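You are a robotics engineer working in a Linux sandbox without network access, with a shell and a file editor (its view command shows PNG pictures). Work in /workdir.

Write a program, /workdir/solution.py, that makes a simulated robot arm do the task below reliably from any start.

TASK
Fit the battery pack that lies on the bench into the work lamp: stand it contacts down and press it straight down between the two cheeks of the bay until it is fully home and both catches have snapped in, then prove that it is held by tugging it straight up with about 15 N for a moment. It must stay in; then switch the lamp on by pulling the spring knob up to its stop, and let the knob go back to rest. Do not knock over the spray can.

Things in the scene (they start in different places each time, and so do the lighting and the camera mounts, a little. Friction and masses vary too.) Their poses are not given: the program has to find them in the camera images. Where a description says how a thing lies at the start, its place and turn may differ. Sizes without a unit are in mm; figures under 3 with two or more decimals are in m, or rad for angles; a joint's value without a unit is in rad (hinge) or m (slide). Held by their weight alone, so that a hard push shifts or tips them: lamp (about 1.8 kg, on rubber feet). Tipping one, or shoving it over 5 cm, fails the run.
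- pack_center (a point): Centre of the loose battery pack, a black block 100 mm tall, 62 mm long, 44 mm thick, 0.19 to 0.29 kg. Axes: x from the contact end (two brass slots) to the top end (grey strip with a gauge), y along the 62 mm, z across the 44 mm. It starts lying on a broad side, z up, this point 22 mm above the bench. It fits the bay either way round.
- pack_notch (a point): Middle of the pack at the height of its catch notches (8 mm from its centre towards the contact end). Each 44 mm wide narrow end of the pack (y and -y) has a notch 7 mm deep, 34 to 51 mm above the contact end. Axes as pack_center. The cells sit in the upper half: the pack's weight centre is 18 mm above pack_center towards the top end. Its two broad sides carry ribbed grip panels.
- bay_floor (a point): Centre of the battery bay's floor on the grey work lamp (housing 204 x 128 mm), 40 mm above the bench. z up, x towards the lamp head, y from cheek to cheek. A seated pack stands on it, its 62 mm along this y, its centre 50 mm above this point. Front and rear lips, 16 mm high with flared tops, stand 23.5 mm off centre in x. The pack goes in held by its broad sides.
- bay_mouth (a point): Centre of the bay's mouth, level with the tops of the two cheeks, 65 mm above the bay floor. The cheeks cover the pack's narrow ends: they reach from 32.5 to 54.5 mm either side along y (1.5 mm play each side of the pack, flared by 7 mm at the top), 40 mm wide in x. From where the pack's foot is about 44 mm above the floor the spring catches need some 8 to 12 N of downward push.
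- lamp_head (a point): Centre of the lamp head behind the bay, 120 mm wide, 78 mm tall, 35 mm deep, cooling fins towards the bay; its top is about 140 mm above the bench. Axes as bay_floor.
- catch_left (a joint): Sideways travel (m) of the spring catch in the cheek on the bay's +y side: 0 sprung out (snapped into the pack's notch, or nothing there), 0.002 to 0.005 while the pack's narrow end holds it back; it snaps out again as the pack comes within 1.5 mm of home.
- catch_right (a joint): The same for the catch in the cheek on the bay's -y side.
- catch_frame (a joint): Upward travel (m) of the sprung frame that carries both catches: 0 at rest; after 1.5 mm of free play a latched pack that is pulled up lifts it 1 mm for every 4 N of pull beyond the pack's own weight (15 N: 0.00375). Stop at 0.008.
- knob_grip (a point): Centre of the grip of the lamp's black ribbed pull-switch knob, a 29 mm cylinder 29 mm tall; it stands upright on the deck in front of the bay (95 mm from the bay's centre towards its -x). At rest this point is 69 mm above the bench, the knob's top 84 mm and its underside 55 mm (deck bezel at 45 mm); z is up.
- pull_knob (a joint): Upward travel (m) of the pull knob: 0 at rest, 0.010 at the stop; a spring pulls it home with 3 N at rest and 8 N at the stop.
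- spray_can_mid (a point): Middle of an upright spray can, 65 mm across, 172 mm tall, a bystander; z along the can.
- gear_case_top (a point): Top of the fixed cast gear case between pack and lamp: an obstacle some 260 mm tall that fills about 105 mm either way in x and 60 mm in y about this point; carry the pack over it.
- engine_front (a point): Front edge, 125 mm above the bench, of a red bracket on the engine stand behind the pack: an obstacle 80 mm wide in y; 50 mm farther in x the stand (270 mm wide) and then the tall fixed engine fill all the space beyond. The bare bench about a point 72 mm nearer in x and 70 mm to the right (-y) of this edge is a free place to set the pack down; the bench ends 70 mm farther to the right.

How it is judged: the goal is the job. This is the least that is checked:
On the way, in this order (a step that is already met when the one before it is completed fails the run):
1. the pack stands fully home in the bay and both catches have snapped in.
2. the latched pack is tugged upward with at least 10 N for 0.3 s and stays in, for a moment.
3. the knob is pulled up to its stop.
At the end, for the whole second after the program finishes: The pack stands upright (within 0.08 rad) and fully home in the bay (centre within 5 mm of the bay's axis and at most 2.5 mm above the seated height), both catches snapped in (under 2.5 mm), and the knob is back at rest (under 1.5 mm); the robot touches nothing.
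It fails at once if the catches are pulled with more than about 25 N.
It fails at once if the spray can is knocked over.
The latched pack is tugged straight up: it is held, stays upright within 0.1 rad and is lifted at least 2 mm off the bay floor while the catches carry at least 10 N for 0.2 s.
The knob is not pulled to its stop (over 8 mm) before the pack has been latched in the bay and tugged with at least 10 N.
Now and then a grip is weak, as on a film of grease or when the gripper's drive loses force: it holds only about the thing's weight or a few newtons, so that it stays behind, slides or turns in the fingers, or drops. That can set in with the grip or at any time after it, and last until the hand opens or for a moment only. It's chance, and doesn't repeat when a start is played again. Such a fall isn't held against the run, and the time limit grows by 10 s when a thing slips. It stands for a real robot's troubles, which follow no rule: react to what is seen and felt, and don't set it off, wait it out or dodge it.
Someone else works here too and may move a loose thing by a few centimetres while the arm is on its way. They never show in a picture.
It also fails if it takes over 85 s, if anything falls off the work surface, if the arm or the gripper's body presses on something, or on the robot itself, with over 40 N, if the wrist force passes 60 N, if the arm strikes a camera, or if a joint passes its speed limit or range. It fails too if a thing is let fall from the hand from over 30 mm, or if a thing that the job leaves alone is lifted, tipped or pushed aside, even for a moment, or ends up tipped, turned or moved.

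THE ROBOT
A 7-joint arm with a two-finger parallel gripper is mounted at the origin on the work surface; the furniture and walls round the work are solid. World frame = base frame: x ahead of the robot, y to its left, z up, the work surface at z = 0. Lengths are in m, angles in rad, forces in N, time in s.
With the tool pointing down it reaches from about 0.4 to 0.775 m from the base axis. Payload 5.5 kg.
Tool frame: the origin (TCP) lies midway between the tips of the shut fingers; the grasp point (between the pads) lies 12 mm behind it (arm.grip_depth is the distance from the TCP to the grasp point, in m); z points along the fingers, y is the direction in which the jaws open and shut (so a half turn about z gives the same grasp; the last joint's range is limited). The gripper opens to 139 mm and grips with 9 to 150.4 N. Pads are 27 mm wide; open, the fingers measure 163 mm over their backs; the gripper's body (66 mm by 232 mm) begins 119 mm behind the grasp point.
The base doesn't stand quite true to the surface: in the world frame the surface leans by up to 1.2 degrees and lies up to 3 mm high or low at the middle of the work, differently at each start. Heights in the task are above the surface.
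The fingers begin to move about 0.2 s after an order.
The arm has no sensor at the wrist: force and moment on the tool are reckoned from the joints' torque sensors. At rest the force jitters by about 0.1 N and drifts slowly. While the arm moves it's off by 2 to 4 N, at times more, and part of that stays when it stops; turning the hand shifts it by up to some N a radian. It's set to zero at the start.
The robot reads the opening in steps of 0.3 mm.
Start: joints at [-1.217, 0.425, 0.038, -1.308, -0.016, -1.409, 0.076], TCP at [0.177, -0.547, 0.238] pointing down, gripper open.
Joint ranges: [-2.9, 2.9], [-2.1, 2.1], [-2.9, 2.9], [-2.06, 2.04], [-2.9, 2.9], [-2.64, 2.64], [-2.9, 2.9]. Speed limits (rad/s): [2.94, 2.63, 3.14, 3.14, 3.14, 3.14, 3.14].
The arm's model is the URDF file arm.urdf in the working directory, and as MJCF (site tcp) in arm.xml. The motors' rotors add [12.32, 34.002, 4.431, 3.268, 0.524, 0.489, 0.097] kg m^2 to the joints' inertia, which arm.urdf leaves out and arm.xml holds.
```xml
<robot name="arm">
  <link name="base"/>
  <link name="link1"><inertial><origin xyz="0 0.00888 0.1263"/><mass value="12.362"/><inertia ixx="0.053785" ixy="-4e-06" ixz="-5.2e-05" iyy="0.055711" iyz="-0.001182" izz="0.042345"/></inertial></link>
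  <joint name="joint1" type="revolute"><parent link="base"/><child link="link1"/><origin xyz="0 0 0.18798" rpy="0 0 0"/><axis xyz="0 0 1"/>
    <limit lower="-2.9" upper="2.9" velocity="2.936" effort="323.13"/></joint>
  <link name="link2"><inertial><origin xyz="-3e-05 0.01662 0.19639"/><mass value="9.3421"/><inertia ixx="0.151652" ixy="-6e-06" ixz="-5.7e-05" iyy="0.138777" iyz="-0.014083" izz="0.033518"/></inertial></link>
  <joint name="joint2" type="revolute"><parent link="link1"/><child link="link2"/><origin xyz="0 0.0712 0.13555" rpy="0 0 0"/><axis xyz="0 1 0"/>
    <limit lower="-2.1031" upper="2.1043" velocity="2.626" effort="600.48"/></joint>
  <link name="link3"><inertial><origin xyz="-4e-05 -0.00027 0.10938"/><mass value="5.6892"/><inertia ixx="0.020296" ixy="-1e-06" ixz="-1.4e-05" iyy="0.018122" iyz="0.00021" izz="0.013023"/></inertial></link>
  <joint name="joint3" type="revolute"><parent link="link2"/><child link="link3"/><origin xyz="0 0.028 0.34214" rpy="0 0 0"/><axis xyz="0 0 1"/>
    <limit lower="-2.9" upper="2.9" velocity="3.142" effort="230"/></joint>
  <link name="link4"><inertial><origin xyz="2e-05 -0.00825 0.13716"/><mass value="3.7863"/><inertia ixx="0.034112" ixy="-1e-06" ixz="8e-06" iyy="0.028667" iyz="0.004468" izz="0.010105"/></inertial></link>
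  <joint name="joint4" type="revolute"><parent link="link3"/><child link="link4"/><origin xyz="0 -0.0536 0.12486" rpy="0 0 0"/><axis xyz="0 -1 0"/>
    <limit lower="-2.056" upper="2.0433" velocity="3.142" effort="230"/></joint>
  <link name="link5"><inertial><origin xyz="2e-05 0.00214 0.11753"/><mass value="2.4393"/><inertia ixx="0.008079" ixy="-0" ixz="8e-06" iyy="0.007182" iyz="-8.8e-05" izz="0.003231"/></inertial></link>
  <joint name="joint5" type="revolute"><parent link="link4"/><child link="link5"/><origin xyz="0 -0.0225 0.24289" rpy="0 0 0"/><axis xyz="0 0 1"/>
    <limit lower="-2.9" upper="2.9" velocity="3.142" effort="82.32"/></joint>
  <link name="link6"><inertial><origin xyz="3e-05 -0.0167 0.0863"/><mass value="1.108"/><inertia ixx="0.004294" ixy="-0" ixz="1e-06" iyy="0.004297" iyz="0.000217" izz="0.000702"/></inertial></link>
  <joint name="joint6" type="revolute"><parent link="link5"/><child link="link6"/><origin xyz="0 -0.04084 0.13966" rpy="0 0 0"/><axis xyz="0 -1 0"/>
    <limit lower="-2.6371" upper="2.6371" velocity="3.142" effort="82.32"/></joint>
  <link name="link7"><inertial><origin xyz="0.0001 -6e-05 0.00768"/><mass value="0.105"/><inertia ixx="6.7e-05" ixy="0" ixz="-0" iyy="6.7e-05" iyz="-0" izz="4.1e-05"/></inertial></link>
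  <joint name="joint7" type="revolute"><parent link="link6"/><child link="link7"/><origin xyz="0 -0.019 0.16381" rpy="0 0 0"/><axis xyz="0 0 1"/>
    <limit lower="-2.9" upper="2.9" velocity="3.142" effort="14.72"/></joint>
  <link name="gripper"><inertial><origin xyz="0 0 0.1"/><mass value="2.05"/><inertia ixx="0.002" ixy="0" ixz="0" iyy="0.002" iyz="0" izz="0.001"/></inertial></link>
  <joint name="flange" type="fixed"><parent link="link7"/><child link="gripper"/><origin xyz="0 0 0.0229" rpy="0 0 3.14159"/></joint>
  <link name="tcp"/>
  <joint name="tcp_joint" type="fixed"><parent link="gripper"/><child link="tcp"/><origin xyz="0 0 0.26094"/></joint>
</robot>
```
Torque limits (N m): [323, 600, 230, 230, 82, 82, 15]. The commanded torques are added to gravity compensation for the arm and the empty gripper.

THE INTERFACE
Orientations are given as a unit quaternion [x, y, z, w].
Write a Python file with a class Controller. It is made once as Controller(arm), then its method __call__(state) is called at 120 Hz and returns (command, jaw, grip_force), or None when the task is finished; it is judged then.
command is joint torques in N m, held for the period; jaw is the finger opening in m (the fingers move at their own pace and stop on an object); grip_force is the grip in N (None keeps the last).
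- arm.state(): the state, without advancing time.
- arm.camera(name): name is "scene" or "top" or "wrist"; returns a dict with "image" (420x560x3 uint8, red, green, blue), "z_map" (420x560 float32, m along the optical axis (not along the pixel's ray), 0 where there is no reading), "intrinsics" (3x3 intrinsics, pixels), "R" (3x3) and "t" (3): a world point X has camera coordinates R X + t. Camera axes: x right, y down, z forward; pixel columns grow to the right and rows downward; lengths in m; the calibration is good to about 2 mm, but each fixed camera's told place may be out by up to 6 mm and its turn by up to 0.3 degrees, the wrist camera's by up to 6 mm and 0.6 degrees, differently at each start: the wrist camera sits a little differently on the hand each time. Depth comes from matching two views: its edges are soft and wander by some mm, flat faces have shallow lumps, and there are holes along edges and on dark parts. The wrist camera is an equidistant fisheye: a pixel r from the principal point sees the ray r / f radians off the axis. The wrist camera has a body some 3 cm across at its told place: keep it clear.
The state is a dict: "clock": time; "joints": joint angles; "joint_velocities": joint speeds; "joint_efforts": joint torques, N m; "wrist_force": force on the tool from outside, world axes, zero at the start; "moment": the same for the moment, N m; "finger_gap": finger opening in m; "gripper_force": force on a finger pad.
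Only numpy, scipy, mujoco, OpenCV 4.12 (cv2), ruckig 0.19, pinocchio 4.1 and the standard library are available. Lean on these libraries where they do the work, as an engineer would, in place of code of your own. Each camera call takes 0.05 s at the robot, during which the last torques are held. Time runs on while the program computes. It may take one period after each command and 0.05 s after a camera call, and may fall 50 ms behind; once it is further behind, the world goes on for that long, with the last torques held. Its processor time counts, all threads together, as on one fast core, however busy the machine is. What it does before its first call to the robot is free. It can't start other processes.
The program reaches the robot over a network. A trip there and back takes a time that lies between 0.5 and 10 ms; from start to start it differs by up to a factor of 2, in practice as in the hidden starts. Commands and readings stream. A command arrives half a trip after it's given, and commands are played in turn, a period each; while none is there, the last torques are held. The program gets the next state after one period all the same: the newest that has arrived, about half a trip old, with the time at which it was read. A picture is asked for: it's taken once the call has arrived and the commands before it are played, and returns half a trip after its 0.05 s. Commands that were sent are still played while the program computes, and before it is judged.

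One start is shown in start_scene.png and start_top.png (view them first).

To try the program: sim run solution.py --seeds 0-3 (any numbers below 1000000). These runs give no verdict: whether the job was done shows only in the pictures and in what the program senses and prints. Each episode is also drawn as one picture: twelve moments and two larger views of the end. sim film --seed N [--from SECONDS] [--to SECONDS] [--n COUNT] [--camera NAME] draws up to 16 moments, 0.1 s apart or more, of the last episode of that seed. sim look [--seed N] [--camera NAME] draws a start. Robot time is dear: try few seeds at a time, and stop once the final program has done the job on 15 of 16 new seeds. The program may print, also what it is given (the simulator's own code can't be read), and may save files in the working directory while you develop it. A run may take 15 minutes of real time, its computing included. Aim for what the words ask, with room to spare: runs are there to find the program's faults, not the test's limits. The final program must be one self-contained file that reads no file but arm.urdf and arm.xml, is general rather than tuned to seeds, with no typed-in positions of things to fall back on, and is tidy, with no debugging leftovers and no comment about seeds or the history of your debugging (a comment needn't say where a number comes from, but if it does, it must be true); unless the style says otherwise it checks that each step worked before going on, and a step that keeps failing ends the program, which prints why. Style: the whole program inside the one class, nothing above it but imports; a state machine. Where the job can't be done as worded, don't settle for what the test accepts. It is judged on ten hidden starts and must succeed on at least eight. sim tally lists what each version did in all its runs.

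```bash
cd /workdir; ls -la; cat arm.xml; sim --help; nproc
```

View /workdir/start_scene.png

View /workdir/start_top.png

```text
total 704
drwxr-xr-x  3 agent agent   4096 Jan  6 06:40 .
drwxr-xr-x 23 root  root    4096 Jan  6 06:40 ..
-rw-r--r--  1 agent agent   3478 Jan  1  1970 arm.urdf
-rw-r--r--  1 agent agent   2420 Jan  1  1970 arm.xml
drwxr-xr-x  2 agent agent   4096 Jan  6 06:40 pics
-rw-r--r--  1 agent agent 376870 Jan  1  1970 start_scene.png
-rw-r--r--  1 agent agent 318469 Jan  1  1970 start_top.png
<mujoco model="arm">
  <compiler angle="radian" eulerseq="XYZ"/>
  <worldbody>
    <body name="link1" pos="0 0 0.18798" euler="0 0 0">
      <joint name="joint1" axis="0 0 1" range="-2.9 2.9" armature="12.3"/>
      <inertial pos="0 0.00888 0.1263" mass="12.362" fullinertia="0.053785 0.055711 0.042345 -4e-06 -5.2e-05 -0.001182"/>
      <body name="link2" pos="0 0.0712 0.13555" euler="0 0 0">
        <joint name="joint2" axis="0 1 0" range="-2.1031 2.1043" armature="34"/>
        <inertial pos="-3e-05 0.01662 0.19639" mass="9.3421" fullinertia="0.151652 0.138777 0.033518 -6e-06 -5.7e-05 -0.014083"/>
        <body name="link3" pos="0 0.028 0.34214" euler="0 0 0">
          <joint name="joint3" axis="0 0 1" range="-2.9 2.9" armature="4.43"/>
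          <inertial pos="-4e-05 -0.00027 0.10938" mass="5.6892" fullinertia="0.020296 0.018122 0.013023 -1e-06 -1.4e-05 0.00021"/>
          <body name="link4" pos="0 -0.0536 0.12486" euler="0 0 0">
            <joint name="joint4" axis="0 -1 0" range="-2.056 2.0433" armature="3.27"/>
            <inertial pos="2e-05 -0.00825 0.13716" mass="3.7863" fullinertia="0.034112 0.028667 0.010105 -1e-06 8e-06 0.004468"/>
            <body name="link5" pos="0 -0.0225 0.24289" euler="0 0 0">
              <joint name="joint5" axis="0 0 1" range="-2.9 2.9" armature="0.524"/>
              <inertial pos="2e-05 0.00214 0.11753" mass="2.4393" fullinertia="0.008079 0.007182 0.003231 -0 8e-06 -8.8e-05"/>
              <body name="link6" pos="0 -0.04084 0.13966" euler="0 0 0">
                <joint name="joint6" axis="0 -1 0" range="-2.6371 2.6371" armature="0.489"/>
                <inertial pos="3e-05 -0.0167 0.0863" mass="1.108" fullinertia="0.004294 0.004297 0.000702 -0 1e-06 0.000217"/>
                <body name="link7" pos="0 -0.019 0.16381" euler="0 0 0">
                  <joint name="joint7" axis="0 0 1" range="-2.9 2.9" armature="0.0973"/>
                  <inertial pos="0.0001 -6e-05 0.00768" mass="0.105" fullinertia="6.7e-05 6.7e-05 4.1e-05 0 -0 -0"/>
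                  <body name="gripper" pos="0 0 0.0229" euler="0 0 3.14159">
                    <inertial pos="0 0 0.100" mass="2.05" diaginertia="0.002 0.002 0.001"/>
                    <site name="tcp" pos="0 0 0.26094"/>
                  </body>
                </body>
              </body>
            </body>
          </body>
        </body>
      </body>
    </body>
  </worldbody>
</mujoco>usage: sim [-h] {run,look,film,tally} ...

positional arguments:
  {run,look,film,tally}

options:
  -h, --help            show this help message and exit
4
```

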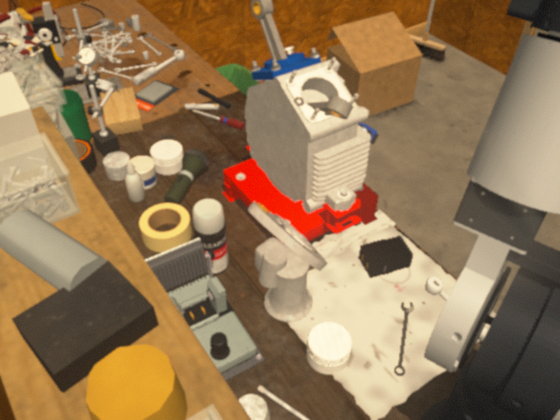

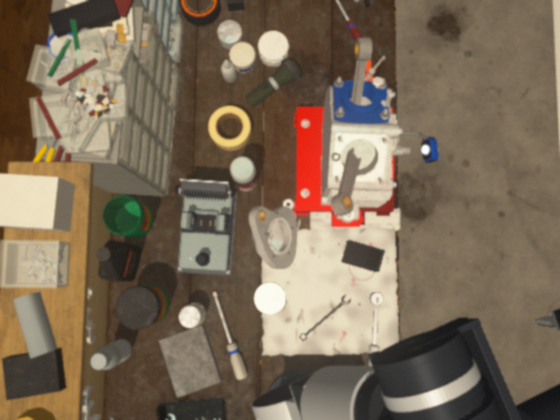

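```bash
cd /workdir; for c in run look film tally; do sim $c --help; done; ls pics; cat arm.urdf | head -20; python -c "import matplotlib; print(matplotlib.__version__)"; python -V; pip list 2>/dev/null
```

```text
usage: sim run [-h] [--seeds SEEDS] [--film] program

positional arguments:
  program

options:
  -h, --help     show this help message and exit
  --seeds SEEDS
  --film
usage: sim look [-h] [--seed SEED] [--camera CAMERA]

options:
  -h, --help       show this help message and exit
  --seed SEED
  --camera CAMERA
usage: sim film [-h] [--seed SEED] [--from START] [--to STOP] [--n N]
                [--camera CAMERA]

options:
  -h, --help       show this help message and exit
  --seed SEED
  --from START
  --to STOP
  --n N
  --camera CAMERA
usage: sim tally [-h] [program]

positional arguments:
  program

options:
  -h, --help  show this help message and exit
<robot name="arm">
  <link name="base"/>
  <link name="link1"><inertial><origin xyz="0 0.00888 0.1263"/><mass value="12.362"/><inertia ixx="0.053785" ixy="-4e-06" ixz="-5.2e-05" iyy="0.055711" iyz="-0.001182" izz="0.042345"/></inertial></link>
  <joint name="joint1" type="revolute"><parent link="base"/><child link="link1"/><origin xyz="0 0 0.18798" rpy="0 0 0"/><axis xyz="0 0 1"/>
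    <limit lower="-2.9" upper="2.9" velocity="2.936" effort="323.13"/></joint>
  <link name="link2"><inertial><origin xyz="-3e-05 0.01662 0.19639"/><mass value="9.3421"/><inertia ixx="0.151652" ixy="-6e-06" ixz="-5.7e-05" iyy="0.138777" iyz="-0.014083" izz="0.033518"/></inertial></link>
  <joint name="joint2" type="revolute"><parent link="link1"/><child link="link2"/><origin xyz="0 0.0712 0.13555" rpy="0 0 0"/><axis xyz="0 1 0"/>
    <limit lower="-2.1031" upper="2.1043" velocity="2.626" effort="600.48"/></joint>
  <link name="link3"><inertial><origin xyz="-4e-05 -0.00027 0.10938"/><mass value="5.6892"/><inertia ixx="0.020296" ixy="-1e-06" ixz="-1.4e-05" iyy="0.018122" iyz="0.00021" izz="0.013023"/></inertial></link>
  <joint name="joint3" type="revolute"><parent link="link2"/><child link="link3"/><origin xyz="0 0.028 0.34214" rpy="0 0 0"/><axis xyz="0 0 1"/>
    <limit lower="-2.9" upper="2.9" velocity="3.142" effort="230"/></joint>
  <link name="link4"><inertial><origin xyz="2e-05 -0.00825 0.13716"/><mass value="3.7863"/><inertia ixx="0.034112" ixy="-1e-06" ixz="8e-06" iyy="0.028667" iyz="0.004468" izz="0.010105"/></inertial></link>
  <joint name="joint4" type="revolute"><parent link="link3"/><child link="link4"/><origin xyz="0 -0.0536 0.12486" rpy="0 0 0"/><axis xyz="0 -1 0"/>
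    <limit lower="-2.056" upper="2.0433" velocity="3.142" effort="230"/></joint>
  <link name="link5"><inertial><origin xyz="2e-05 0.00214 0.11753"/><mass value="2.4393"/><inertia ixx="0.008079" ixy="-0" ixz="8e-06" iyy="0.007182" iyz="-8.8e-05" izz="0.003231"/></inertial></link>
  <joint name="joint5" type="revolute"><parent link="link4"/><child link="link5"/><origin xyz="0 -0.0225 0.24289" rpy="0 0 0"/><axis xyz="0 0 1"/>
    <limit lower="-2.9" upper="2.9" velocity="3.142" effort="82.32"/></joint>
  <link name="link6"><inertial><origin xyz="3e-05 -0.0167 0.0863"/><mass value="1.108"/><inertia ixx="0.004294" ixy="-0" ixz="1e-06" iyy="0.004297" iyz="0.000217" izz="0.000702"/></inertial></link>
  <joint name="joint6" type="revolute"><parent link="link5"/><child link="link6"/><origin xyz="0 -0.04084 0.13966" rpy="0 0 0"/><axis xyz="0 -1 0"/>
    <limit lower="-2.6371" upper="2.6371" velocity="3.142" effort="82.32"/></joint>
Python 3.13.15
Traceback (most recent call last):
  File "<string>", line 1, in <module>
    import matplotlib; print(matplotlib.__version__)
    ^^^^^^^^^^^^^^^^^
ModuleNotFoundError: No module named 'matplotlib'
```

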